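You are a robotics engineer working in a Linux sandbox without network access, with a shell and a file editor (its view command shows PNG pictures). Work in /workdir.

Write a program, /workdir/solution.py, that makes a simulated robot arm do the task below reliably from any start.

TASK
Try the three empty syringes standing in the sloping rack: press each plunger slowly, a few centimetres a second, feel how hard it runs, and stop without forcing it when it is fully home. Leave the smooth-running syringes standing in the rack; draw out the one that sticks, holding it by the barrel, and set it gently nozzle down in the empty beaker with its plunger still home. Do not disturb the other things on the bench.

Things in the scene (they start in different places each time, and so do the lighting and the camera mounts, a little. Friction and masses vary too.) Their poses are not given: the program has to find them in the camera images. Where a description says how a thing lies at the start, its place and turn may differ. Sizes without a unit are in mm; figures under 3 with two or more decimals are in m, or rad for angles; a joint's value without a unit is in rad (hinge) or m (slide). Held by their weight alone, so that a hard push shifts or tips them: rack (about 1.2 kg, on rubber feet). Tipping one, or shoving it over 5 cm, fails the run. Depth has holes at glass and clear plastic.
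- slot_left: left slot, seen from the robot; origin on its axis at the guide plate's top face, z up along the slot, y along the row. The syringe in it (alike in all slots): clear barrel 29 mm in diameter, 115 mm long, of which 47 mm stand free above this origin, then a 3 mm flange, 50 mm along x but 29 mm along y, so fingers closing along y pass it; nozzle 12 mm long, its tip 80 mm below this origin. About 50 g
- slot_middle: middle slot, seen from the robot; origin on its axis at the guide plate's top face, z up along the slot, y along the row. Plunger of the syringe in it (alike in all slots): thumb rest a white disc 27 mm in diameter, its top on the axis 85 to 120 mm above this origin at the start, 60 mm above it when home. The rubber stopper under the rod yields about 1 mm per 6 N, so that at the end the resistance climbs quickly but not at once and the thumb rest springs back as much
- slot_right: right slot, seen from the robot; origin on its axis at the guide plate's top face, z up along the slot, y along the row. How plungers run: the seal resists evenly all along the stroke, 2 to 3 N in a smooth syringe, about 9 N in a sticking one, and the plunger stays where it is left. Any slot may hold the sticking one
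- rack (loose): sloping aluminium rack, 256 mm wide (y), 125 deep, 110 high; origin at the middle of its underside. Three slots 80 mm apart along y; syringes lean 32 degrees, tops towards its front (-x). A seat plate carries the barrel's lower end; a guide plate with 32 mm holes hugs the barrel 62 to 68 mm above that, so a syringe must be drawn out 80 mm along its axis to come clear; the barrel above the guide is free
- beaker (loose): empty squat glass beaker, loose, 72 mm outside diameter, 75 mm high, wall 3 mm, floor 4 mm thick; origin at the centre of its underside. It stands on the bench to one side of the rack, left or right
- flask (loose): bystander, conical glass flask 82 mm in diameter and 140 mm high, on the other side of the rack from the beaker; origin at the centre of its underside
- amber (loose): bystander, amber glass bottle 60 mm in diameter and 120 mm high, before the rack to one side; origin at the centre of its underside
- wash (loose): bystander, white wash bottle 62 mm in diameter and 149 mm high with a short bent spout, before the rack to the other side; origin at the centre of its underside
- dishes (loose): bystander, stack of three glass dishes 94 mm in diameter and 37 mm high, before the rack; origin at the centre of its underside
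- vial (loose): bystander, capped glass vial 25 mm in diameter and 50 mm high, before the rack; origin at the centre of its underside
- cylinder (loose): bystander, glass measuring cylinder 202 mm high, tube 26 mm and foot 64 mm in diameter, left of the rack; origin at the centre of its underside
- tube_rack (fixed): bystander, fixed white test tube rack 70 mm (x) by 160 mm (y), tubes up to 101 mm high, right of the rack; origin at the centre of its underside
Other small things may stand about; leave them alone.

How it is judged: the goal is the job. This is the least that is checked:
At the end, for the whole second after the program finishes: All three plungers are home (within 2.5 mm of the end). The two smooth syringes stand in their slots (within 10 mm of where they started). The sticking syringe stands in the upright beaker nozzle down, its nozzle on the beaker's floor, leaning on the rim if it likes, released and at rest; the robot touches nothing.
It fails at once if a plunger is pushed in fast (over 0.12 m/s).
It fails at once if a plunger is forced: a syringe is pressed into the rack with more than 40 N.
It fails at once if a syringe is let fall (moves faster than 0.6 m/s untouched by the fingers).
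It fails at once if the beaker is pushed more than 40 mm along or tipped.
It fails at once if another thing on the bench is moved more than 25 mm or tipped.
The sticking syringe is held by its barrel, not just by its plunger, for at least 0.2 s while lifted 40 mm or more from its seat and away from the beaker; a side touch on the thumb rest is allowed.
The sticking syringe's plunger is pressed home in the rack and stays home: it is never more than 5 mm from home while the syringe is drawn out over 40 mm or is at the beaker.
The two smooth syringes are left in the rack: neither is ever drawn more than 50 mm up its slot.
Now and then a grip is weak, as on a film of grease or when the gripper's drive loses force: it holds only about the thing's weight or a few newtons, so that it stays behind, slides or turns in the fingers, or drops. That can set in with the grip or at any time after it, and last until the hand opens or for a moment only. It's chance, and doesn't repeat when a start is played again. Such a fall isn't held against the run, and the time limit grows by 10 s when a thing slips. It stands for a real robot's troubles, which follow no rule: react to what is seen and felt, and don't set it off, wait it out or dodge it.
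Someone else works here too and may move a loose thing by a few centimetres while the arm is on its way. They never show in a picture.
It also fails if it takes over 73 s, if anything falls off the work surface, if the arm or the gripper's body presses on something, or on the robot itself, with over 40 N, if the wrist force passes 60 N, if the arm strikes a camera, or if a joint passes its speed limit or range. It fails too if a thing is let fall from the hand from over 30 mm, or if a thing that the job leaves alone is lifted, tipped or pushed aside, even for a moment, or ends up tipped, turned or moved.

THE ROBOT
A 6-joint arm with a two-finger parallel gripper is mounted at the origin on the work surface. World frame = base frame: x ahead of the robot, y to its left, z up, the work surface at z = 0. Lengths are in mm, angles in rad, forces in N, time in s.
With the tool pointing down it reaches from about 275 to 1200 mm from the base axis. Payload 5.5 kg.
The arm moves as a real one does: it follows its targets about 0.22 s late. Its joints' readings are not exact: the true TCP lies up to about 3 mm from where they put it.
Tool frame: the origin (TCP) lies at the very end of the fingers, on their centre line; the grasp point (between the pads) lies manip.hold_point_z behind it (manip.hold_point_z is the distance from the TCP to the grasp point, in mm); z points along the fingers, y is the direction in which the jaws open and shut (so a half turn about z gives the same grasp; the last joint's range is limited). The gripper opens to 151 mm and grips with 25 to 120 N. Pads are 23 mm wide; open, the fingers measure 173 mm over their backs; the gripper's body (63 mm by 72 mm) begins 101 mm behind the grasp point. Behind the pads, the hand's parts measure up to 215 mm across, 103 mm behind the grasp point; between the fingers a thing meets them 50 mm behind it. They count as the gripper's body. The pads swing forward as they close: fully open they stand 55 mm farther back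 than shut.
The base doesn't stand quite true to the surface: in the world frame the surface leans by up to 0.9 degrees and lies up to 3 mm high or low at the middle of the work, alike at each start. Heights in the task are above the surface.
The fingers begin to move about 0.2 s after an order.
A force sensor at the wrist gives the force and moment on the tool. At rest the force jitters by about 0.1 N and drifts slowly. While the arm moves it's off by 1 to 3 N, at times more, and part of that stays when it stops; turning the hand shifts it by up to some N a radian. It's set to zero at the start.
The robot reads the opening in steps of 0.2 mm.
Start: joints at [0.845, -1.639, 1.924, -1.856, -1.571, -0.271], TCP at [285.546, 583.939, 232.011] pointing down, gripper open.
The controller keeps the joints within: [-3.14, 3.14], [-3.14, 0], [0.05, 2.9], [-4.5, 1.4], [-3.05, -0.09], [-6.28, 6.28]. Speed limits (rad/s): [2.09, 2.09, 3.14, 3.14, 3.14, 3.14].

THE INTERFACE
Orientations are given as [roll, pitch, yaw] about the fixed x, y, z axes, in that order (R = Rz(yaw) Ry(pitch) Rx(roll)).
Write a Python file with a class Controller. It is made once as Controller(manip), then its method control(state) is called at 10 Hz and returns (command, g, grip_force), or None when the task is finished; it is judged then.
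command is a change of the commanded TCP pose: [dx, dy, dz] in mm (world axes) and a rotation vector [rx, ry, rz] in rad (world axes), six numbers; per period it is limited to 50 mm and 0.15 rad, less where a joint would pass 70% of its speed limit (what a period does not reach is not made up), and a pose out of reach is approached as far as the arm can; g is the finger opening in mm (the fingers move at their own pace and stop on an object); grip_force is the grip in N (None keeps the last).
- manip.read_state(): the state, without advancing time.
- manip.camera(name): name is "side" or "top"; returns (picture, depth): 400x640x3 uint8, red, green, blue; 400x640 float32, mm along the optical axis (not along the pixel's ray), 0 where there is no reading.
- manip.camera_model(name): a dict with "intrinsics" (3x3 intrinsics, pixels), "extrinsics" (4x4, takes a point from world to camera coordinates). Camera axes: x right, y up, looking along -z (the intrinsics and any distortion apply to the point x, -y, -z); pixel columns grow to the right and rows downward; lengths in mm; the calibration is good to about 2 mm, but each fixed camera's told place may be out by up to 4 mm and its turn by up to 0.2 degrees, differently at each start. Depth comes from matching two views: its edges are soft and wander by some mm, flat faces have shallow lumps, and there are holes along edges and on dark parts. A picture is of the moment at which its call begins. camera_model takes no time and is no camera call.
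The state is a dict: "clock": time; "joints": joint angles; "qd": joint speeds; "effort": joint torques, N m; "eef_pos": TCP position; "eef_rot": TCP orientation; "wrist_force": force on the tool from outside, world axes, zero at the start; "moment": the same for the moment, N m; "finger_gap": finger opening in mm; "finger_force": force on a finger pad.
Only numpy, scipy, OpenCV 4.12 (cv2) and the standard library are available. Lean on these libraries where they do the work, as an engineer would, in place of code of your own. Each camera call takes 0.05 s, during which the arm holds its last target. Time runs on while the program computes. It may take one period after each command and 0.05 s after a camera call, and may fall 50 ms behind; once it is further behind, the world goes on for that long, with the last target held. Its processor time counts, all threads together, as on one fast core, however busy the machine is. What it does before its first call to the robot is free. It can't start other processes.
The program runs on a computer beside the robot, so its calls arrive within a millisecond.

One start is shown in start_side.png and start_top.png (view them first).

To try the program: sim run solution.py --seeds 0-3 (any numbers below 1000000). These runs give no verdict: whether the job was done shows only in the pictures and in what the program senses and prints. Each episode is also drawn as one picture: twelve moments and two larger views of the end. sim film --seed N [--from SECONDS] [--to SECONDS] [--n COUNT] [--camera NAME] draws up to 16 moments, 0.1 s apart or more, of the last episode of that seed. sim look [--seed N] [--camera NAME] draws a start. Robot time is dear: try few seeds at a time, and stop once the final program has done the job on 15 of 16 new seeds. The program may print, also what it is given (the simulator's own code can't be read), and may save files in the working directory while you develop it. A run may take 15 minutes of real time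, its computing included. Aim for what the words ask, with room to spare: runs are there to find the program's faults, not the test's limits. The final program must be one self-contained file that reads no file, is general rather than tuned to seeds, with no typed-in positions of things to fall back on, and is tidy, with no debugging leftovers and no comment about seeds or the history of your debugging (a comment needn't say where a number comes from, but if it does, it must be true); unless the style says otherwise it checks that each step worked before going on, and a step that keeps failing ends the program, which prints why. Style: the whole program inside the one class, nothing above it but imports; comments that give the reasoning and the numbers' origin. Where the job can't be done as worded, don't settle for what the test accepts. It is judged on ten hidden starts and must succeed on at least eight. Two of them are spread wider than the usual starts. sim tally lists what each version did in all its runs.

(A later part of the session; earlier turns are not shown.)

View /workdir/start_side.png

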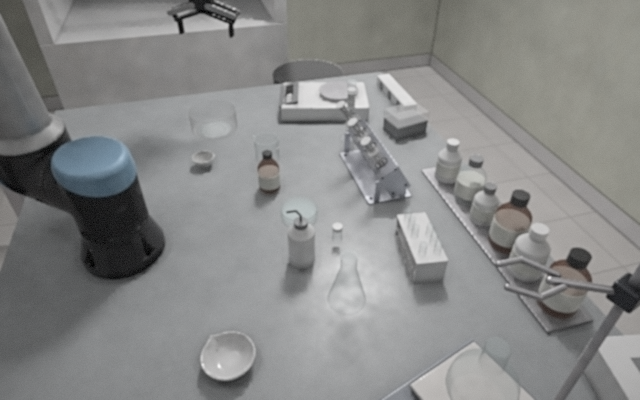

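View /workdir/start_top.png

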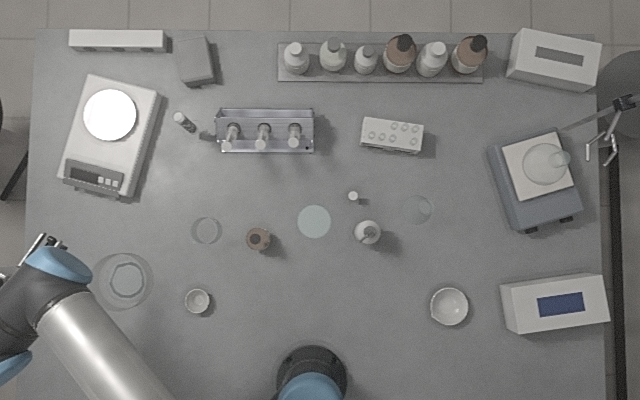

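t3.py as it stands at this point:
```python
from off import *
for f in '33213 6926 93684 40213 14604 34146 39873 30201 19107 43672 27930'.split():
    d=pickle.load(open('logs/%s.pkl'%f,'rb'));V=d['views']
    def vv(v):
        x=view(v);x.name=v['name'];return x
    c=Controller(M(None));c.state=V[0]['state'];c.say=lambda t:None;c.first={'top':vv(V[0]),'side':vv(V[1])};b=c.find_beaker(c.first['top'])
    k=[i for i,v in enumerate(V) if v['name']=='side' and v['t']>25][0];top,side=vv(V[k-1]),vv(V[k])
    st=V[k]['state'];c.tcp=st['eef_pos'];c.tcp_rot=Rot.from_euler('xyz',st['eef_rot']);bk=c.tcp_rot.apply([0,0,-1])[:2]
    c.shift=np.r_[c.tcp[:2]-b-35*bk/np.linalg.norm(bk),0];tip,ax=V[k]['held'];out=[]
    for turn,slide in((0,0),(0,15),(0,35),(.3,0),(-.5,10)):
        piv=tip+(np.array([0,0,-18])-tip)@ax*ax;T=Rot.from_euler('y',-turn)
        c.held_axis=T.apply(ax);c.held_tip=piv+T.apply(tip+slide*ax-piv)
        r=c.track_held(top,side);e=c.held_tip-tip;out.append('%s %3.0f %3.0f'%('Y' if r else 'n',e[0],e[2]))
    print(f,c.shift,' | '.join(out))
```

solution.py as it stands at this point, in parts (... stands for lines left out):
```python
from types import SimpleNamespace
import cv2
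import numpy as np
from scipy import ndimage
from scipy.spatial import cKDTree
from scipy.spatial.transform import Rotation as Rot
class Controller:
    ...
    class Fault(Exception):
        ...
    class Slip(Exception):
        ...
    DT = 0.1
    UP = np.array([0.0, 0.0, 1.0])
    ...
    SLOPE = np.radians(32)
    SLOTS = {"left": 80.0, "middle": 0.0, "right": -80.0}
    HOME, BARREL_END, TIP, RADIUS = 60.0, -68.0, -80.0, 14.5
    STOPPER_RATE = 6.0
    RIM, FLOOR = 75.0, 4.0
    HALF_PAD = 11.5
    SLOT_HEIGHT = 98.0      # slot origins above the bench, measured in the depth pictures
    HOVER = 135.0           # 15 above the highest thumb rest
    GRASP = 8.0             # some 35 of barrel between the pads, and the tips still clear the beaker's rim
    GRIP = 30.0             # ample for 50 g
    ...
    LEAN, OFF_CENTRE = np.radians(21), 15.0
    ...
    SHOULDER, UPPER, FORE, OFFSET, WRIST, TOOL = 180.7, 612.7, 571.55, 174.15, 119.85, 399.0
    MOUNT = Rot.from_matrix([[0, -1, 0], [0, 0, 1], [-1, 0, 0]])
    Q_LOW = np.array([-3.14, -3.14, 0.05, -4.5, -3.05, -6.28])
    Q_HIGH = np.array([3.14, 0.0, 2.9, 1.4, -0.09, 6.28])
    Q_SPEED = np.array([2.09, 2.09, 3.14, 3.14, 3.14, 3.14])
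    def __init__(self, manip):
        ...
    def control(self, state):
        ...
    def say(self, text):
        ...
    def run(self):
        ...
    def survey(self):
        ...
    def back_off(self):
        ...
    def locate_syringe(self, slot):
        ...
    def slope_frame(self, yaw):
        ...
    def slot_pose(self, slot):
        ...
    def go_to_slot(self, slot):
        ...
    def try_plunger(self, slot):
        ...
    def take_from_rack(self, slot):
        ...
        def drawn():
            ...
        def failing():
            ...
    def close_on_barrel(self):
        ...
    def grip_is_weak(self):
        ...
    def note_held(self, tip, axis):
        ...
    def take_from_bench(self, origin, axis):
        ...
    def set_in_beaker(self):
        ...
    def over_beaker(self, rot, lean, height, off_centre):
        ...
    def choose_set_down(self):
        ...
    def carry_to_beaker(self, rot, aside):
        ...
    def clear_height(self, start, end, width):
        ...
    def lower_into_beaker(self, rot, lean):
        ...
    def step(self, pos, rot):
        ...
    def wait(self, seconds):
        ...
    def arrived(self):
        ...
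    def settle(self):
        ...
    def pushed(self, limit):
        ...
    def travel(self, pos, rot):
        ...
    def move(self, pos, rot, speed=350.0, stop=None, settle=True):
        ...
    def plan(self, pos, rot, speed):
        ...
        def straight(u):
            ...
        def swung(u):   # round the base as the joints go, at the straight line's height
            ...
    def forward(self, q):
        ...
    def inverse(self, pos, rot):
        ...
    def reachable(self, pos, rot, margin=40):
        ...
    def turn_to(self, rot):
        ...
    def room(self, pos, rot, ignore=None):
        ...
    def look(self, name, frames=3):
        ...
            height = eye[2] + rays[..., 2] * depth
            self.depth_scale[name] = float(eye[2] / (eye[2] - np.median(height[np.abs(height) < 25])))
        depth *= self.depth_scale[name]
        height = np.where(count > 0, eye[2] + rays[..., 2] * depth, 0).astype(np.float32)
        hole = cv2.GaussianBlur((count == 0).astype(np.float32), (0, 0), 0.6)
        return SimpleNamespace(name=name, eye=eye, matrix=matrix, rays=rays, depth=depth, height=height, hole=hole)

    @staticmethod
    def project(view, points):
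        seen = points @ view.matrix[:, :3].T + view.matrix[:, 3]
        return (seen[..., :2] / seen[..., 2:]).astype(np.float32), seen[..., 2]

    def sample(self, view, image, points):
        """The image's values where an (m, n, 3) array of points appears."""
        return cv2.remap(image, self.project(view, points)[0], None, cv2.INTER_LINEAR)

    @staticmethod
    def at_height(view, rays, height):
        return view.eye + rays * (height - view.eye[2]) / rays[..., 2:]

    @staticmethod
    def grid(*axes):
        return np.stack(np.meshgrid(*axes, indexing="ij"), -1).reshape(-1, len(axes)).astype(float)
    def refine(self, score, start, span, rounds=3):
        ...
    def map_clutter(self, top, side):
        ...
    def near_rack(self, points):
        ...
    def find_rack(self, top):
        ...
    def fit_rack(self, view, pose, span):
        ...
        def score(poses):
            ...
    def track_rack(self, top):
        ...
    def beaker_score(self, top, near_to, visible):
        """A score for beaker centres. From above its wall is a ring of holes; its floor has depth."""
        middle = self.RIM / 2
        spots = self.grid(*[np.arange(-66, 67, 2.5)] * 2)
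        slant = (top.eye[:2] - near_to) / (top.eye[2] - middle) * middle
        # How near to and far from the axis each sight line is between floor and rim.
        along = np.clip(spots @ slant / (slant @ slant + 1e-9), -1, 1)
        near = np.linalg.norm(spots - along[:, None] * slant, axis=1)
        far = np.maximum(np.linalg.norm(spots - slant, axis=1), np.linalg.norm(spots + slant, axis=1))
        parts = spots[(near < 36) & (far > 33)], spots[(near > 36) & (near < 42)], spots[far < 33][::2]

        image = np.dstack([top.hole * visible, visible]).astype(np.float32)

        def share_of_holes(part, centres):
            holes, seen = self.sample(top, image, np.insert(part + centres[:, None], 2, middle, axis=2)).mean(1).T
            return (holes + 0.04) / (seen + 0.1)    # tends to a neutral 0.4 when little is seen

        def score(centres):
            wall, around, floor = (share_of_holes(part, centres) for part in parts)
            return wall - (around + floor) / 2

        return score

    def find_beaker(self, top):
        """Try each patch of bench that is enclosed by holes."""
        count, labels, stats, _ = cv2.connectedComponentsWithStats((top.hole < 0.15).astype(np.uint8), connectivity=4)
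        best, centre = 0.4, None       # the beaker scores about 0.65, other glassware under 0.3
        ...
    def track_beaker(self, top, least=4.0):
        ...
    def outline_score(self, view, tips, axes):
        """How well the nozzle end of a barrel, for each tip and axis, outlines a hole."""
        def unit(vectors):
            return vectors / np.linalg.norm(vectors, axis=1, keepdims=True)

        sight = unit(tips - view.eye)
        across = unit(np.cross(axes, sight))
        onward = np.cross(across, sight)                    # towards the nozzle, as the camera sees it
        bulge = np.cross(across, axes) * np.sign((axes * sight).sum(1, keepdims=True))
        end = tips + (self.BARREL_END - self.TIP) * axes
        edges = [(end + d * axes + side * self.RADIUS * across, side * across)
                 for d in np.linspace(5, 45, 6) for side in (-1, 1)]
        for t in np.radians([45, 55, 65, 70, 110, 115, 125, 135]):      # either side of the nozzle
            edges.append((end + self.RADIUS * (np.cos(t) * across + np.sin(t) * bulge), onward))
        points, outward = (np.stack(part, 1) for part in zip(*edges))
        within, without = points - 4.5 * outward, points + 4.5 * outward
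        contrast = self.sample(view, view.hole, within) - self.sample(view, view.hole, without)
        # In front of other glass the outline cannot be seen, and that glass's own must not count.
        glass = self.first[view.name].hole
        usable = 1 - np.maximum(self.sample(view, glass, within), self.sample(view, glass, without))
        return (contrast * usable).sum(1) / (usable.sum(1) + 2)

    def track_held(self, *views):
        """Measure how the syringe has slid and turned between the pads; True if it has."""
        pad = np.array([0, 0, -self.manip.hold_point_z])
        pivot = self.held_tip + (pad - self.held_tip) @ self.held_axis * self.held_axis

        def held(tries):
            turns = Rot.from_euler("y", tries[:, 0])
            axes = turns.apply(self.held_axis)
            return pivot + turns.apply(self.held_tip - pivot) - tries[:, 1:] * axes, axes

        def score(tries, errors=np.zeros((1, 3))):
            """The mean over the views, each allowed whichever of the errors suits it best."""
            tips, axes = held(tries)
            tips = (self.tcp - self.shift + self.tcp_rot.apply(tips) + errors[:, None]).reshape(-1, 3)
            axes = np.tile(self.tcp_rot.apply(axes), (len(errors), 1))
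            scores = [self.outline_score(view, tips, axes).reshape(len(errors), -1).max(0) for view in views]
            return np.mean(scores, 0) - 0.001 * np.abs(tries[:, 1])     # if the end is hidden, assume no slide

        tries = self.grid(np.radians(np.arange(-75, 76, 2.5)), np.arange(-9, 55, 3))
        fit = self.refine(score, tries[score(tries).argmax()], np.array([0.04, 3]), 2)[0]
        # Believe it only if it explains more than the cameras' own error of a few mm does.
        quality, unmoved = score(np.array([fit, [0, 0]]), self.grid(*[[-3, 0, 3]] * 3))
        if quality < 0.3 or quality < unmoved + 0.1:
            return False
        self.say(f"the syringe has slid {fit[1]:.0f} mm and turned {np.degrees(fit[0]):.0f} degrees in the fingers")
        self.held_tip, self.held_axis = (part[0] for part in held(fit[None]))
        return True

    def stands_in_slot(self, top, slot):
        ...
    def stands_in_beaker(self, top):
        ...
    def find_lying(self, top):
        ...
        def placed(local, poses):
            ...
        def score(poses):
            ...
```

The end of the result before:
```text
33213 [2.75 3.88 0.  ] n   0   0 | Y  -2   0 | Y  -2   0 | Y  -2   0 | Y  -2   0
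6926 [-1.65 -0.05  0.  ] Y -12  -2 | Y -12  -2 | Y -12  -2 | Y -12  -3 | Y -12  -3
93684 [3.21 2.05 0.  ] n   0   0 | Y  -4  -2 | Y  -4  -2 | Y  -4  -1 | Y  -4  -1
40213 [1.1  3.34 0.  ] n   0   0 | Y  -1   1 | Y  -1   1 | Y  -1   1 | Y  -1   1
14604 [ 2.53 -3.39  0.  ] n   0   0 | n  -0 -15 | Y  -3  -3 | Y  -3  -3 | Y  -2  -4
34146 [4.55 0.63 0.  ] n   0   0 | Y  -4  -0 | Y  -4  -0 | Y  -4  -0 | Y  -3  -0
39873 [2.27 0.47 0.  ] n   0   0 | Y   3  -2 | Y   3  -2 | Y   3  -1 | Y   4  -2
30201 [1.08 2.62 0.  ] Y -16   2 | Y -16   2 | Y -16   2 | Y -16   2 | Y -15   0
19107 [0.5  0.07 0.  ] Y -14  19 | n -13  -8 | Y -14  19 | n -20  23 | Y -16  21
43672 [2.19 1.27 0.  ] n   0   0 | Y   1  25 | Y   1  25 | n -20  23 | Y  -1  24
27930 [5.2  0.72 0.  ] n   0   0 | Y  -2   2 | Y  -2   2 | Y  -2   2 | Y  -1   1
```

```bash
cd /workdir; python3 - <<'E'
s=open('solution.py').read()
def between(a,b,new):
    global s
    i=s.index(a);j=s.index(b,i);s=s[:i]+new+s[j:]
between("        # In front of other glass","        return (contrast * usable)",'''        # No outline shows behind the hand, nor in front of other glass, whose own must not count.
        hand = ndimage.maximum_filter(view.height > self.tcp[2] - 25, 5)
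        blind = np.maximum(self.first[view.name].hole, hand)
        usable = 1 - np.maximum(self.sample(view, blind, within), self.sample(view, blind, without))
''')
open('solution.py','w').write(s)
E
python3 t3.py
```

```text
33213 [2.75 3.88 0.  ] n   0   0 | Y  -4  -1 | n   0 -35 | Y  -4  -0 | Y  -3  -1
6926 [-1.65 -0.05  0.  ] n   0   0 | Y -12  -4 | Y -12  -4 | Y -11  -4 | Y -12  -4
93684 [3.21 2.05 0.  ] n   0   0 | n   0 -15 | Y  -4  -2 | Y  -5  -1 | Y  -4  -2
40213 [1.1  3.34 0.  ] n   0   0 | Y  -0   0 | n   0 -35 | Y  -0  -0 | Y  -1  -0
14604 [ 2.53 -3.39  0.  ] n   0   0 | n  -0 -15 | Y  -3  -3 | Y  -3  -3 | Y  -3  -3
34146 [4.55 0.63 0.  ] n   0   0 | Y  -4  -0 | Y  -4  -0 | Y  -4  -0 | Y  -3   0
39873 [2.27 0.47 0.  ] n   0   0 | Y   3  -2 | Y   3  -2 | Y   3  -1 | Y   3  -2
30201 [1.08 2.62 0.  ] Y -15  -0 | Y -15  -0 | Y -15  -0 | Y -15  -0 | Y -15  -0
19107 [0.5  0.07 0.  ] Y -10   2 | n -13  -8 | Y -10   2 | Y -10   1 | Y -11   1
43672 [2.19 1.27 0.  ] n   0   0 | n -13  -8 | Y  -0   5 | Y  -1   5 | Y  -1   4
27930 [5.2  0.72 0.  ] n   0   0 | Y  -4  -3 | Y  -4  -3 | Y  -4  -3 | Y  -4  -3
```

```bash
cd /workdir; python3 - <<'E'
s=open('solution.py').read()
def between(a,b,new):
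    global s
    i=s.index(a);j=s.index(b,i);s=s[:i]+new+s[j:]
between("        edges = [(end + d * axes","    def track_held",'''        sides = [(end + d * axes + side * self.RADIUS * across, side * across)
                 for d in np.linspace(5, 45, 6) for side in (-1, 1)]
        cap = [end + self.RADIUS * (np.cos(t) * across + np.sin(t) * bulge)
               for t in np.radians([50, 62, 118, 130])]     # either side of the nozzle
        within = [p - 4.5 * out for p, out in sides] + [p - d * onward for p in cap for d in (4, 7)]
        without = [p + 4.5 * out for p, out in sides] + [p + d * onward for p in cap for d in (4, 8, 14, 22)]
        # No outline shows behind the hand, nor in front of other glass, whose own must not count.
        hand = ndimage.maximum_filter(view.height > self.tcp[2] - 25, 5)
        visible = 1 - np.maximum(self.first[view.name].hole, hand)
        return (self.share_of_holes(view, visible, np.stack(within, 1))
                - self.share_of_holes(view, visible, np.stack(without, 1)))

''')
between("        image = np.dstack([top.hole * visible","            return wall - (around",'''        def score(centres):
            wall, around, floor = (
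                self.share_of_holes(top, visible, np.insert(part + centres[:, None], 2, middle, axis=2))
                for part in parts)
''')
s=s.replace('''    @staticmethod
    def at_height''','''    def share_of_holes(self, view, visible, points):
        """For each row of points, how many of those visible are holes; a neutral 0.4 if none is."""
        holes, seen = self.sample(view, np.dstack([view.hole * visible, visible]), points).mean(1).T
        return (holes + 0.04) / (seen + 0.1)

    @staticmethod
    def at_height''')
open('solution.py','w').write(s)
E
python3 t3.py; cat solution.py
```

```text
33213 [2.75 3.88 0.  ] n   0   0 | n   0 -15 | Y  -3  -1 | Y  -3  -1 | Y  -3  -1
6926 [-1.65 -0.05  0.  ] n   0   0 | Y -11  -4 | Y -12  -5 | Y -11  -4 | Y -11  -4
93684 [3.21 2.05 0.  ] n   0   0 | n   0 -15 | Y  -4  -4 | Y  -4  -2 | Y  -4  -4
40213 [1.1  3.34 0.  ] n   0   0 | n   0 -15 | Y  -1  -1 | Y  -1  -1 | Y  -1  -2
14604 [ 2.53 -3.39  0.  ] n   0   0 | n  -0 -15 | Y  -3  -4 | Y  -3  -4 | Y  -2  -4
34146 [4.55 0.63 0.  ] n   0   0 | n   0 -15 | Y  -4  -0 | Y  -4  -0 | Y  -4  -1
39873 [2.27 0.47 0.  ] n   0   0 | n   0 -15 | Y   4  -3 | Y   4  -2 | Y   4  -3
30201 [1.08 2.62 0.  ] Y -16  -4 | Y -17 -11 | Y -17 -11 | Y -16  -4 | Y -17  -7
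19107 [0.5  0.07 0.  ] Y -10   1 | n -13  -8 | Y -10   1 | Y -10   1 | Y -12  17
43672 [2.19 1.27 0.  ] n   0   0 | n -13  -8 | Y   1   5 | Y  -0   5 | Y  -1   4
27930 [5.2  0.72 0.  ] n   0   0 | Y   1   0 | Y   1   0 | Y   2   0 | Y   1   1
from types import SimpleNamespace

import cv2
import numpy as np
from scipy import ndimage
from scipy.spatial import cKDTree
from scipy.spatial.transform import Rotation as Rot


class Controller:
    """Press three syringe plungers home, then move the sticking syringe to the beaker.

    Clear things leave sharp holes in the depth pictures, so the rack (by its barrels), the beaker
    and the syringe are found by fitting their known outlines to those holes. Touch then corrects
    the few mm by which cameras and arm disagree. The job is a generator that yields one command
    per period. Units are mm, rad, N and s.
    """

    class Fault(Exception):
        """The job cannot safely go on."""

    class Slip(Exception):
        """A grasp failed or was lost; the syringe has to be found and taken again."""

    DT = 0.1
    UP = np.array([0.0, 0.0, 1.0])

    # From the task. Heights along a syringe count from the top face of the guide plate.
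    SLOPE = np.radians(32)
    SLOTS = {"left": 80.0, "middle": 0.0, "right": -80.0}
    HOME, BARREL_END, TIP, RADIUS = 60.0, -68.0, -80.0, 14.5
    STOPPER_RATE = 6.0
    RIM, FLOOR = 75.0, 4.0
    HALF_PAD = 11.5

    SLOT_HEIGHT = 98.0      # slot origins above the bench, measured in the depth pictures
    HOVER = 135.0           # 15 above the highest thumb rest
    GRASP = 8.0             # some 35 of barrel between the pads, and the tips still clear the beaker's rim
    GRIP = 30.0             # ample for 50 g
    # Leaning 21 degrees with its nozzle 15 off centre, the barrel clears both the beaker's wall
    # and the opposite rim by about 5, so it is set down almost as it will rest.
    LEAN, OFF_CENTRE = np.radians(21), 15.0

    # The links are a UR10e's, which reproduce the given start pose; TOOL is wrist centre to TCP.
    SHOULDER, UPPER, FORE, OFFSET, WRIST, TOOL = 180.7, 612.7, 571.55, 174.15, 119.85, 399.0
    MOUNT = Rot.from_matrix([[0, -1, 0], [0, 0, 1], [-1, 0, 0]])
    Q_LOW = np.array([-3.14, -3.14, 0.05, -4.5, -3.05, -6.28])
    Q_HIGH = np.array([3.14, 0.0, 2.9, 1.4, -0.09, 6.28])
    Q_SPEED = np.array([2.09, 2.09, 3.14, 3.14, 3.14, 3.14])

    def __init__(self, manip):
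        cv2.setNumThreads(1)
        self.manip = manip
        self.job = self.run()
        self.opening = 0.0
        self.carrying = False
        self.held_tip = self.held_axis = None   # nozzle tip and nozzle-to-plunger axis, tool frame
        self.depth_scale = {}
        self.camera_shift = {"top": np.zeros(3), "side": np.zeros(3)}
        self.shift = np.zeros(3)                # add to a place as seen to get it as the arm feels it
        self.touches = 0
        self.rack = None                        # x, y of the middle slot and yaw, as seen
        self.beaker = None                      # x, y, as seen

    def control(self, state):
        self.state = state
        self.tcp = np.array(state["eef_pos"], float)
        self.tcp_rot = Rot.from_euler("xyz", state["eef_rot"])
        self.force = np.array(state["wrist_force"], float)
        self.gap = state["finger_gap"]
        try:
            return next(self.job, None)
        except self.Fault as fault:
            self.say(f"giving up: {fault}")
            return None

    def say(self, text):
        print(f"[{self.state['clock']:5.1f} s] {text}")

    # ------------------------------------------------------------------ the job

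    def run(self):
        self.pos, self.rot = self.tcp, self.tcp_rot
        self.park = self.pos + [0, 0, 40], self.rot     # here the arm hides nothing from the cameras
        self.survey()

        drag = {}
        for slot in self.SLOTS:
            drag[slot] = yield from self.try_plunger(slot)
        runner_up, slot = sorted(drag, key=drag.get)[1:]
        if drag[slot] - drag[runner_up] < 2.5:          # some 6 N are expected between them
            raise self.Fault("no plunger runs clearly harder than the others")
        self.say(f"the {slot} syringe sticks")

        place, lying = "rack", None
        for _ in range(4):
            try:
                if place == "rack":
                    yield from self.take_from_rack(slot)
                else:
                    yield from self.take_from_bench(*lying)
                yield from self.set_in_beaker()
            except self.Slip as slip:
                self.say(str(slip))
                yield from self.back_off()
            place, lying = yield from self.locate_syringe(slot)
            self.say(f"the syringe is seen {'on' if place == 'bench' else 'in'} the {place}")
            if place == "beaker":
                return
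        raise self.Fault("four tries did not get the syringe into the beaker")

    def survey(self):
        top, side = self.look("top", 4), self.look("side", 3)
        self.rack, self.beaker = self.find_rack(top), self.find_beaker(top)
        if self.rack is None or self.beaker is None:
            raise self.Fault(f"the {'rack' if self.rack is None else 'beaker'} is not in sight")
        # Both cameras are told a few mm wrong; the rack ties the side camera to the top one.
        other = self.fit_rack(side, self.rack, 12)[0]
        if abs(other[2] - self.rack[2]) < 0.02:
            self.camera_shift["side"] = np.r_[(self.rack - other)[:2], 0]
            side = self.look("side", 3)
        self.first = {"top": top, "side": side}
        self.clutter = self.map_clutter(top, side)

    def back_off(self):
        """Take the empty hand straight back, and above everything on the bench."""
        self.opening = 50.0
        yield from self.settle()
        yield from self.wait(0.3)
        rise = 225 - self.pos[2]
        if rise > 0:
            back = self.rot.apply(-self.UP)
            for way in (back * min(rise / back[2], 150), self.UP * rise):
                if self.reachable(self.pos + way, self.rot):
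                    yield from self.move(self.pos + way, self.rot, 200)
                    break
        yield from self.settle()

    def locate_syringe(self, slot):
        """Look from where the arm is and, failing that, with the arm out of the way."""
        for parked in (False, True):
            if parked:
                yield from self.travel(*self.park)
                yield from self.settle()
            top = self.look("top")
            self.track_beaker(top)
            if self.stands_in_beaker(top):
                return "beaker", None
            if self.track_rack(top) is not None and self.stands_in_slot(top, slot):
                return "rack", None
        lying = self.find_lying(top)
        if lying is None:
            raise self.Fault("the syringe is neither in its slot, in the beaker nor flat on the bench")
        return "bench", lying

    # ------------------------------------------------------------------ at the rack

    def slope_frame(self, yaw):
        return Rot.from_euler("z", yaw) * Rot.from_euler("y", -self.SLOPE)

    def slot_pose(self, slot):
        frame = self.slope_frame(self.rack[2])
        return np.r_[self.rack[:2], self.SLOT_HEIGHT] + self.shift + frame.apply([0, self.SLOTS[slot], 0]), frame

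    def go_to_slot(self, slot):
        """Hover on the slot's axis, jaws along the row, and make sure the rack is still there.

        The hand lies along the axis unless that takes the wrist too near the base; then it is
        eased towards upright. Returns that angle.
        """
        for _ in range(4):
            origin, frame = self.slot_pose(slot)
            axis = frame.apply(self.UP)
            for ease in np.radians(np.arange(0, 27, 2)):
                rot = frame * Rot.from_euler("YX", [ease, np.pi])
                if self.reachable(origin + (self.HOVER + 20) * axis, rot):
                    break
            else:
                raise self.Fault("the rack is out of reach")
            hover = origin + self.HOVER * axis
            if np.linalg.norm(hover - self.pos) > 170:
                # Come in from above: a plunger may stand 200 high, as does the measuring cylinder.
                yield from self.travel(hover + [0, 0, 25], rot)
            yield from self.move(hover, rot)
            yield from self.settle()
            moved = self.track_rack(self.look("top"))
            if moved is None:
                yield from self.travel(*self.park)
                yield from self.settle()
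                if self.track_rack(self.look("top")) is None:
                    raise self.Fault("the rack is no longer in sight")
            elif not moved:
                return ease
        raise self.Fault("the rack's place could not be confirmed")

    def try_plunger(self, slot):
        """Press one plunger home with the shut fingertips and return its running force."""
        self.opening = 0.0
        drag = 0.0
        for _ in range(3):
            ease = yield from self.go_to_slot(slot)
            origin, frame = self.slot_pose(slot)
            axis = frame.apply(self.UP)
            origin = origin + self.HALF_PAD * np.sin(ease) * axis   # an eased hand leads with an edge
            rest, goal, stroke = self.force, self.HOVER, []
            while True:
                height, push = (self.tcp - origin) @ axis, (self.force - rest) @ axis
                # Every plunger is running between 82 and 68, and none is at its end yet.
                if self.HOME + 8 < height < 82:
                    stroke.append(push)
                running = np.median(stroke) if len(stroke) >= 4 else 9.0    # until known, allow for sticking
                if push > running + 5 or height < self.HOME - 9:
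                    break
                # The arm runs on for about 0.2 s: at 8 mm/s that adds under 10 N on the stopper.
                goal -= self.DT * (30 if goal > self.HOME + 6 else 8)
                yield self.step(origin + goal * axis, self.rot)
            yield self.step(origin + (height + 3) * axis, self.rot)
            yield from self.move(origin + self.HOVER * axis, self.rot)

            if len(stroke) >= 4:
                drag = max(drag, running)
            error = height + push / self.STOPPER_RATE - self.HOME
            if push > running + 5 and abs(error) < (4 if self.touches else 8):
                self.say(f"{slot} plunger runs at {drag:.1f} N and is home ({error:+.1f} mm from where expected)")
                # Share the error out mostly to the plan position, which is less sure than the height.
                share = axis * [3, 3, 1]
                self.touches += 1
                self.shift += error / self.touches * share / (share @ axis)
                return drag
            self.say(f"{slot} plunger: stopped {error:+.1f} mm from home at {push:.1f} N")
        raise self.Fault(f"the {slot} plunger could not be pressed home")

    def take_from_rack(self, slot):
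        """Reach down the axis past thumb rest and flange, grip the barrel and draw it out."""
        self.opening = 60.0     # 15 to spare on each side of the barrel, 24 to its neighbours
        ease = yield from self.go_to_slot(slot)
        origin, frame = self.slot_pose(slot)
        axis = frame.apply(self.UP)
        depth = self.GRASP + self.HALF_PAD * np.sin(ease)
        # An eased hand crosses the axis at a slant: centre it on the gripped length.
        seat = origin + depth * axis - frame.apply([20 * np.tan(ease), 0, 0])
        yield from self.move(seat + 75 * axis, self.rot)
        if (yield from self.move(seat, self.rot, 60, self.pushed(6))):
            raise self.Slip("the fingers met something on the way to the barrel")
        centred = yield from self.close_on_barrel()
        self.shift += centred
        self.note_held(origin + centred + self.TIP * axis, axis)

        seat, on_barrel, blocked = self.pos, self.gap, self.pushed(12)

        def drawn():
            return (self.tcp - seat) @ axis

        def failing():
            # Turning back makes sense while the guide plate still holds the barrel: for 68 of the
            # way, less the arm's run-on, or 40 more once the pads have slid off it (the gap narrows).
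            return (blocked() or self.gap < 12 or (self.gap < on_barrel - 1.2 and drawn() < 85)
                    or (self.grip_is_weak() and drawn() < 45))

        # 140 frees the nozzle even of a syringe that has slid to the very fingertips.
        if (yield from self.move(seat + 140 * axis, self.rot, 90, failing, settle=False)):
            yield from self.settle()
            # What still hangs in the fingers is lowered to its seat, not dropped there.
            if self.gap > 12 and not (yield from self.move(seat + min(drawn(), 55) * axis, self.rot, 40, self.pushed(4))):
                yield from self.move(seat, self.rot, 12, self.pushed(3))
            raise self.Slip("the grip failed while drawing the syringe out")
        self.carrying = True

    def close_on_barrel(self):
        """Close slowly, giving way to the first finger that touches; returns how far the hand gave.

        Some 4 N sideways are enough to slide the rack, so the jaws must not do the centring.
        """
        jaw, start, rest = self.rot.apply([0, 1, 0]), self.pos, self.force
        for _ in range(60):
            if self.gap < 30.5:
                break
            side = (self.force - rest) @ jaw
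            if abs(side) > 0.7 and self.gap > 31.5 and self.state["finger_force"] > 0.1:
                self.opening = self.gap + 2
                yield self.step(self.pos + jaw * np.sign(side) * min(self.gap / 2 - self.RADIUS, 7), self.rot)
                yield from self.wait(0.4)
                rest = self.force
            else:
                self.opening = max(self.opening - 1.5, 24)
                yield from self.wait(self.DT)
        centred = self.pos - start
        for _ in range(3):
            self.opening = 0.0
            # The pads swing forward by about a millimetre as they tighten.
            yield self.step(self.pos + self.rot.apply([0, 0, -0.7]), self.rot)
            yield from self.wait(0.4)
            if not 25 < self.gap < 30.5:
                raise self.Slip(f"the fingers closed to {self.gap:.1f} mm, not on the barrel")
< truncated lines 306-636 >
...ne is."""
        holes, seen = self.sample(view, np.dstack([view.hole * visible, visible]), points).mean(1).T
        return (holes + 0.04) / (seen + 0.1)

    @staticmethod
    def at_height(view, rays, height):
        return view.eye + rays * (height - view.eye[2]) / rays[..., 2:]

    @staticmethod
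    def grid(*axes):
        return np.stack(np.meshgrid(*axes, indexing="ij"), -1).reshape(-1, len(axes)).astype(float)

    def refine(self, score, start, span, rounds=3):
        """Maximise a score on ever finer grids; scores read off pixels are too rough for gradients."""
        steps = self.grid(*[np.linspace(-1, 1, 7)] * len(start))
        for shrink in 0.35 ** np.arange(rounds):
            tries = start + steps * span * shrink
            scores = score(tries)
            start = tries[scores.argmax()]
        return start, scores.max()

    def map_clutter(self, top, side):
        """Points on the things on the bench. Glass is whatever neither camera sees through."""
        levels = np.arange(30, 211, 10)
        cells = self.grid(np.arange(150, 950, 8), np.arange(-600, 600, 8), levels).reshape(-1, len(levels), 3)
        free = np.zeros(cells.shape[:2], bool)
        for view in (top, side):
            free |= self.sample(view, cv2.medianBlur(view.depth, 3), cells) > self.project(view, cells)[1] + 8
        # Only what stands on the bench counts: two outlines also cross in thin air.
        solid = cells[~np.logical_or.accumulate(free, axis=1)]
        # That misses overhangs, which the top camera measures, and the beaker's thin wall.
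        seen = (top.eye + top.rays * top.depth[..., None])[::2, ::2]
        seen = seen[(seen[..., 2] > 15) & (seen[..., 2] < 210)]
        angle, height = self.grid(np.linspace(0, 2 * np.pi, 30), [30, 45, 60, self.RIM]).T
        wall = np.c_[self.beaker + 36 * np.c_[np.cos(angle), np.sin(angle)], height]
        points = np.r_[solid, seen, wall]
        # By the time the map is used the plungers are home, and nothing on the rack is over 160.
        return points[~(self.near_rack(points) & (points[:, 2] > 160))]

    def near_rack(self, points):
        local = Rot.from_euler("z", -self.rack[2]).apply(points - np.r_[self.rack[:2], 0])
        return (np.abs(local[:, :2]) < [95, 140]).all(1)

    # ------------------------------------------------------------------ vision: the rack

    def find_rack(self, top):
        """Search for a sloping plate with three glass spots; the middle slot is itself such a spot."""
        seeds = ndimage.maximum_filter(np.abs(top.height - self.SLOT_HEIGHT) < 17, 13) & (top.hole > 0.9)
        spots = self.at_height(top, top.rays[::2, ::2][seeds[::2, ::2]], self.SLOT_HEIGHT)
        yaws = np.radians(np.arange(-88, 89, 4))
        if self.rack is not None:
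            # The middle slot may be empty or hidden by now, so try every place near the last one.
            spots = np.r_[self.rack[:2], self.SLOT_HEIGHT] + self.grid(*[np.arange(-66, 67, 6)] * 2, [0])
            yaws = self.rack[2] + np.radians(np.arange(-24, 25, 4))
        if not len(spots):
            return None
        metal = self.grid([-15, 0, 15], [-115, -105, -50, -40, -30, 30, 40, 50, 105, 115], [0])
        glass = self.grid([-8, 8], [-88, -72, -8, 8, 72, 88], [0])
        best, pose = -1, None
        for yaw in yaws:
            frame = self.slope_frame(yaw)
            plate = frame.apply(metal) + spots[:, None]
            miss = self.sample(top, top.depth, plate) - self.project(top, plate)[1]
            score = (np.clip(1 - (miss / 12) ** 2, 0, 1).mean(1)
                     + self.sample(top, top.hole, frame.apply(glass) + spots[:, None]).mean(1))
            if score.max() > best:
                best, pose = score.max(), np.r_[spots[score.argmax(), :2], yaw]
        pose, quality = self.fit_rack(top, pose, 8)
        # In full view the rack scores about 1.85 and 0.6.
        return pose if best > 1.2 and quality > 0.3 else None

    def fit_rack(self, view, pose, span):
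        """Fit the three barrels' outlines against the guide plate: hole within, depth without."""
        frame, inner, outer = self.slope_frame(pose[2]), [], []
        edge = np.r_[self.grid(np.linspace(-1, 1, 11), [0]), self.grid([-1, 1], [5, 10, 15, 20, 25])]
        for y in self.SLOTS.values():
            eye = frame.inv().apply(view.eye - np.r_[pose[:2], self.SLOT_HEIGHT]) - [0, y, 0]
            angle = np.arctan2(eye[1], eye[0]) + edge[:, 0] * np.pi / 2
            for points, radius in ((inner, self.RADIUS - 2), (outer, self.RADIUS + 2)):
                points.extend(np.c_[radius * np.cos(angle), y + radius * np.sin(angle), edge[:, 1]])

        def score(poses):
            turns = self.slope_frame(poses[:, 2]).as_matrix().transpose(0, 2, 1)
            origins = np.insert(poses[:, :2], 2, self.SLOT_HEIGHT, axis=1)[:, None]
            within, without = (self.sample(view, view.hole, np.array(p) @ turns + origins) for p in (inner, outer))
            return (within - without).mean(1)

        return self.refine(score, pose, span * np.array([1, 1, 0.01]), 4)

    def track_rack(self, top):
        """Follow the rack. Returns whether it has moved, or None if it is not seen."""
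        pose = self.find_rack(top)
        if pose is None:
            return None
        change = pose - self.rack
        if np.abs(change * [1, 1, 80]).max() < 2.5:
            return False
        self.say(f"the rack has moved {np.hypot(*change[:2]):.0f} mm and {np.degrees(change[2]):.0f} degrees")
        self.clutter[self.near_rack(self.clutter), :2] += change[:2]
        self.rack = pose
        return True

    # ------------------------------------------------------------------ vision: the beaker

    def beaker_score(self, top, near_to, visible):
        """A score for beaker centres. From above its wall is a ring of holes; its floor has depth."""
        middle = self.RIM / 2
        spots = self.grid(*[np.arange(-66, 67, 2.5)] * 2)
        slant = (top.eye[:2] - near_to) / (top.eye[2] - middle) * middle
        # How near to and far from the axis each sight line is between floor and rim.
        along = np.clip(spots @ slant / (slant @ slant + 1e-9), -1, 1)
        near = np.linalg.norm(spots - along[:, None] * slant, axis=1)
        far = np.maximum(np.linalg.norm(spots - slant, axis=1), np.linalg.norm(spots + slant, axis=1))
        parts = spots[(near < 36) & (far > 33)], spots[(near > 36) & (near < 42)], spots[far < 33][::2]

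        def score(centres):
            wall, around, floor = (
                self.share_of_holes(top, visible, np.insert(part + centres[:, None], 2, middle, axis=2))
                for part in parts)
            return wall - (around + floor) / 2

        return score

    def find_beaker(self, top):
        """Try each patch of bench that is enclosed by holes."""
        count, labels, stats, _ = cv2.connectedComponentsWithStats((top.hole < 0.15).astype(np.uint8), connectivity=4)
        best, centre = 0.4, None       # the beaker scores about 0.65, other glassware under 0.3
        for k in range(1, count):
            if 40 < stats[k, cv2.CC_STAT_AREA] < 700 and abs(np.median(top.height[labels == k])) < 15:
                guess = self.at_height(top, top.rays[labels == k].mean(0), self.RIM / 2)[:2]
                fit, quality = self.refine(self.beaker_score(top, guess, np.ones_like(top.hole)), guess, 12)
                if quality > best:
                    best, centre = quality, fit
        return centre

    def track_beaker(self, top, least=4.0):
        """Follow the beaker. Returns whether it has moved this far at least, or None if it is not seen."""
        # What the hand and the syringe in it cover counts neither for nor against.
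        hidden = ndimage.maximum_filter(top.height > 105, 7).astype(np.uint8)
        if self.carrying:
            ends = self.tcp - self.shift + self.tcp_rot.apply(self.held_tip + np.outer([15, 140], self.held_axis))
            cv2.line(hidden, *map(tuple, self.project(top, ends)[0].round().astype(int).tolist()), 1, 15)
        tries = self.beaker + self.grid(*[np.arange(-72, 73, 6)] * 2)
        guess = tries[self.beaker_score(top, self.beaker, 1 - hidden)(tries).argmax()]
        centre, quality = self.refine(self.beaker_score(top, guess, 1 - hidden), guess, 6)
        change = centre - self.beaker
        if quality < 0.4:
            return None
        if np.hypot(*change) < least:
            return False
        self.say(f"the beaker has moved {np.hypot(*change):.0f} mm")
        self.clutter[np.linalg.norm(self.clutter[:, :2] - self.beaker, axis=1) < 55, :2] += change
        self.beaker = centre
        return True

    # ------------------------------------------------------------------ vision: the syringe

    def outline_score(self, view, tips, axes):
        """How well the nozzle end of a barrel, for each tip and axis, outlines a hole."""
        def unit(vectors):
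            return vectors / np.linalg.norm(vectors, axis=1, keepdims=True)

        sight = unit(tips - view.eye)
        across = unit(np.cross(axes, sight))
        onward = np.cross(across, sight)                    # towards the nozzle, as the camera sees it
        bulge = np.cross(across, axes) * np.sign((axes * sight).sum(1, keepdims=True))
        end = tips + (self.BARREL_END - self.TIP) * axes
        sides = [(end + d * axes + side * self.RADIUS * across, side * across)
                 for d in np.linspace(5, 45, 6) for side in (-1, 1)]
        cap = [end + self.RADIUS * (np.cos(t) * across + np.sin(t) * bulge)
               for t in np.radians([50, 62, 118, 130])]     # either side of the nozzle
        within = [p - 4.5 * out for p, out in sides] + [p - d * onward for p in cap for d in (4, 7)]
        without = [p + 4.5 * out for p, out in sides] + [p + d * onward for p in cap for d in (4, 8, 14, 22)]
        # No outline shows behind the hand, nor in front of other glass, whose own must not count.
        hand = ndimage.maximum_filter(view.height > self.tcp[2] - 25, 5)
        visible = 1 - np.maximum(self.first[view.name].hole, hand)
        return (self.share_of_holes(view, visible, np.stack(within, 1))
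                - self.share_of_holes(view, visible, np.stack(without, 1)))

    def track_held(self, *views):
        """Measure how the syringe has slid and turned between the pads; True if it has."""
        pad = np.array([0, 0, -self.manip.hold_point_z])
        pivot = self.held_tip + (pad - self.held_tip) @ self.held_axis * self.held_axis

        def held(tries):
            turns = Rot.from_euler("y", tries[:, 0])
            axes = turns.apply(self.held_axis)
            return pivot + turns.apply(self.held_tip - pivot) - tries[:, 1:] * axes, axes

        def score(tries, errors=np.zeros((1, 3))):
            """The mean over the views, each allowed whichever of the errors suits it best."""
            tips, axes = held(tries)
            tips = (self.tcp - self.shift + self.tcp_rot.apply(tips) + errors[:, None]).reshape(-1, 3)
            axes = np.tile(self.tcp_rot.apply(axes), (len(errors), 1))
            scores = [self.outline_score(view, tips, axes).reshape(len(errors), -1).max(0) for view in views]
            return np.mean(scores, 0) - 0.001 * np.abs(tries[:, 1])     # if the end is hidden, assume no slide

        tries = self.grid(np.radians(np.arange(-75, 76, 2.5)), np.arange(-9, 55, 3))
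        fit = self.refine(score, tries[score(tries).argmax()], np.array([0.04, 3]), 2)[0]
        # Believe it only if it explains more than the cameras' own error of a few mm does.
        quality, unmoved = score(np.array([fit, [0, 0]]), self.grid(*[[-3, 0, 3]] * 3))
        if quality < 0.3 or quality < unmoved + 0.1:
            return False
        self.say(f"the syringe has slid {fit[1]:.0f} mm and turned {np.degrees(fit[0]):.0f} degrees in the fingers")
        self.held_tip, self.held_axis = (part[0] for part in held(fit[None]))
        return True

    def stands_in_slot(self, top, slot):
        origin, frame = self.slot_pose(slot)
        barrel = origin - self.shift + frame.apply(self.grid([0], [-8, 0, 8], [0, 10, 20]))
        return self.sample(top, top.hole, barrel[None]).mean() > 0.8

    def stands_in_beaker(self, top):
        """Nozzle down in the beaker, it shows as a thumb rest 120 to 145 high, over or near the rim."""
        new = (np.abs(top.height - 128) < 25) & (top.height > self.first["top"].height + 40)
        new &= ~ndimage.maximum_filter(top.height > 165, 7)     # not the blurred edge of the hand
        points = top.eye + top.rays[new] * top.depth[new][:, None]
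        return (np.linalg.norm(points[:, :2] - self.beaker, axis=1) < 70).sum() >= 15   # of the disc's 80 or so

    def find_lying(self, top):
        """A syringe flat on the bench, among the holes that were not there at first: (origin, axis)."""
        new = ndimage.minimum_filter((top.hole > 0.6) & (self.first["top"].hole < 0.5), 3)
        spots = self.at_height(top, top.rays[::2, ::2][new[::2, ::2]], self.RADIUS)
        if not len(spots):
            return None
        half = 59.0     # barrel and flange together are 118 long
        inside = self.grid(np.linspace(2 - half, half - 5, 12), [-11, 11], [0])
        outside = np.r_[self.grid(np.linspace(-45, 45, 8), [-19, 19], [0]), self.grid([-half - 4, half + 4], [-10, -7, 7, 10], [0])]
        # Glass that stood there before says nothing either way.
        hole = np.where(self.first["top"].hole > 0.5, np.float32(0.5), top.hole)

        def placed(local, poses):
            turns = Rot.from_euler("z", poses[:, 2]).as_matrix().transpose(0, 2, 1)
            return local @ turns + np.insert(poses[:, :2], 2, self.RADIUS, axis=1)[:, None]

        def score(poses):
            around = placed(outside, poses)
            raised = np.clip(self.sample(top, top.height, around) / 50 - 0.4, 0, 1)
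            return self.sample(top, hole, placed(inside, poses)).mean(1) - (self.sample(top, hole, around) + raised).mean(1)

        tries = [np.c_[spots[:, :2], np.full(len(spots), yaw)] for yaw in np.radians(np.arange(0, 180, 6))]
        tries = np.array([poses[score(poses).argmax()] for poses in tries])
        pose, quality = self.refine(score, tries[score(tries).argmax()], np.array([6, 6, 0.08]))
        # Beyond one end the opaque thumb rest stands up; beyond the other the clear nozzle leaves a hole.
        disc, nozzle = self.grid([half + 3, half + 6, half + 9], [-9, -6, 6, 9], [0]), self.grid([half + 5, half + 8], [0], [0])
        ahead, behind = (np.clip(self.sample(top, top.height, placed(disc * sign, pose[None])), 0, 25).mean()
                         - 15 * self.sample(top, hole, placed(nozzle * sign, pose[None])).mean() for sign in (1, -1))
        if quality < 0.6:
            return None
        axis = np.array([np.cos(pose[2]), np.sin(pose[2]), 0]) * np.sign(ahead - behind)
        return np.r_[pose[:2], self.RADIUS] - (self.BARREL_END + half) * axis, axis
```

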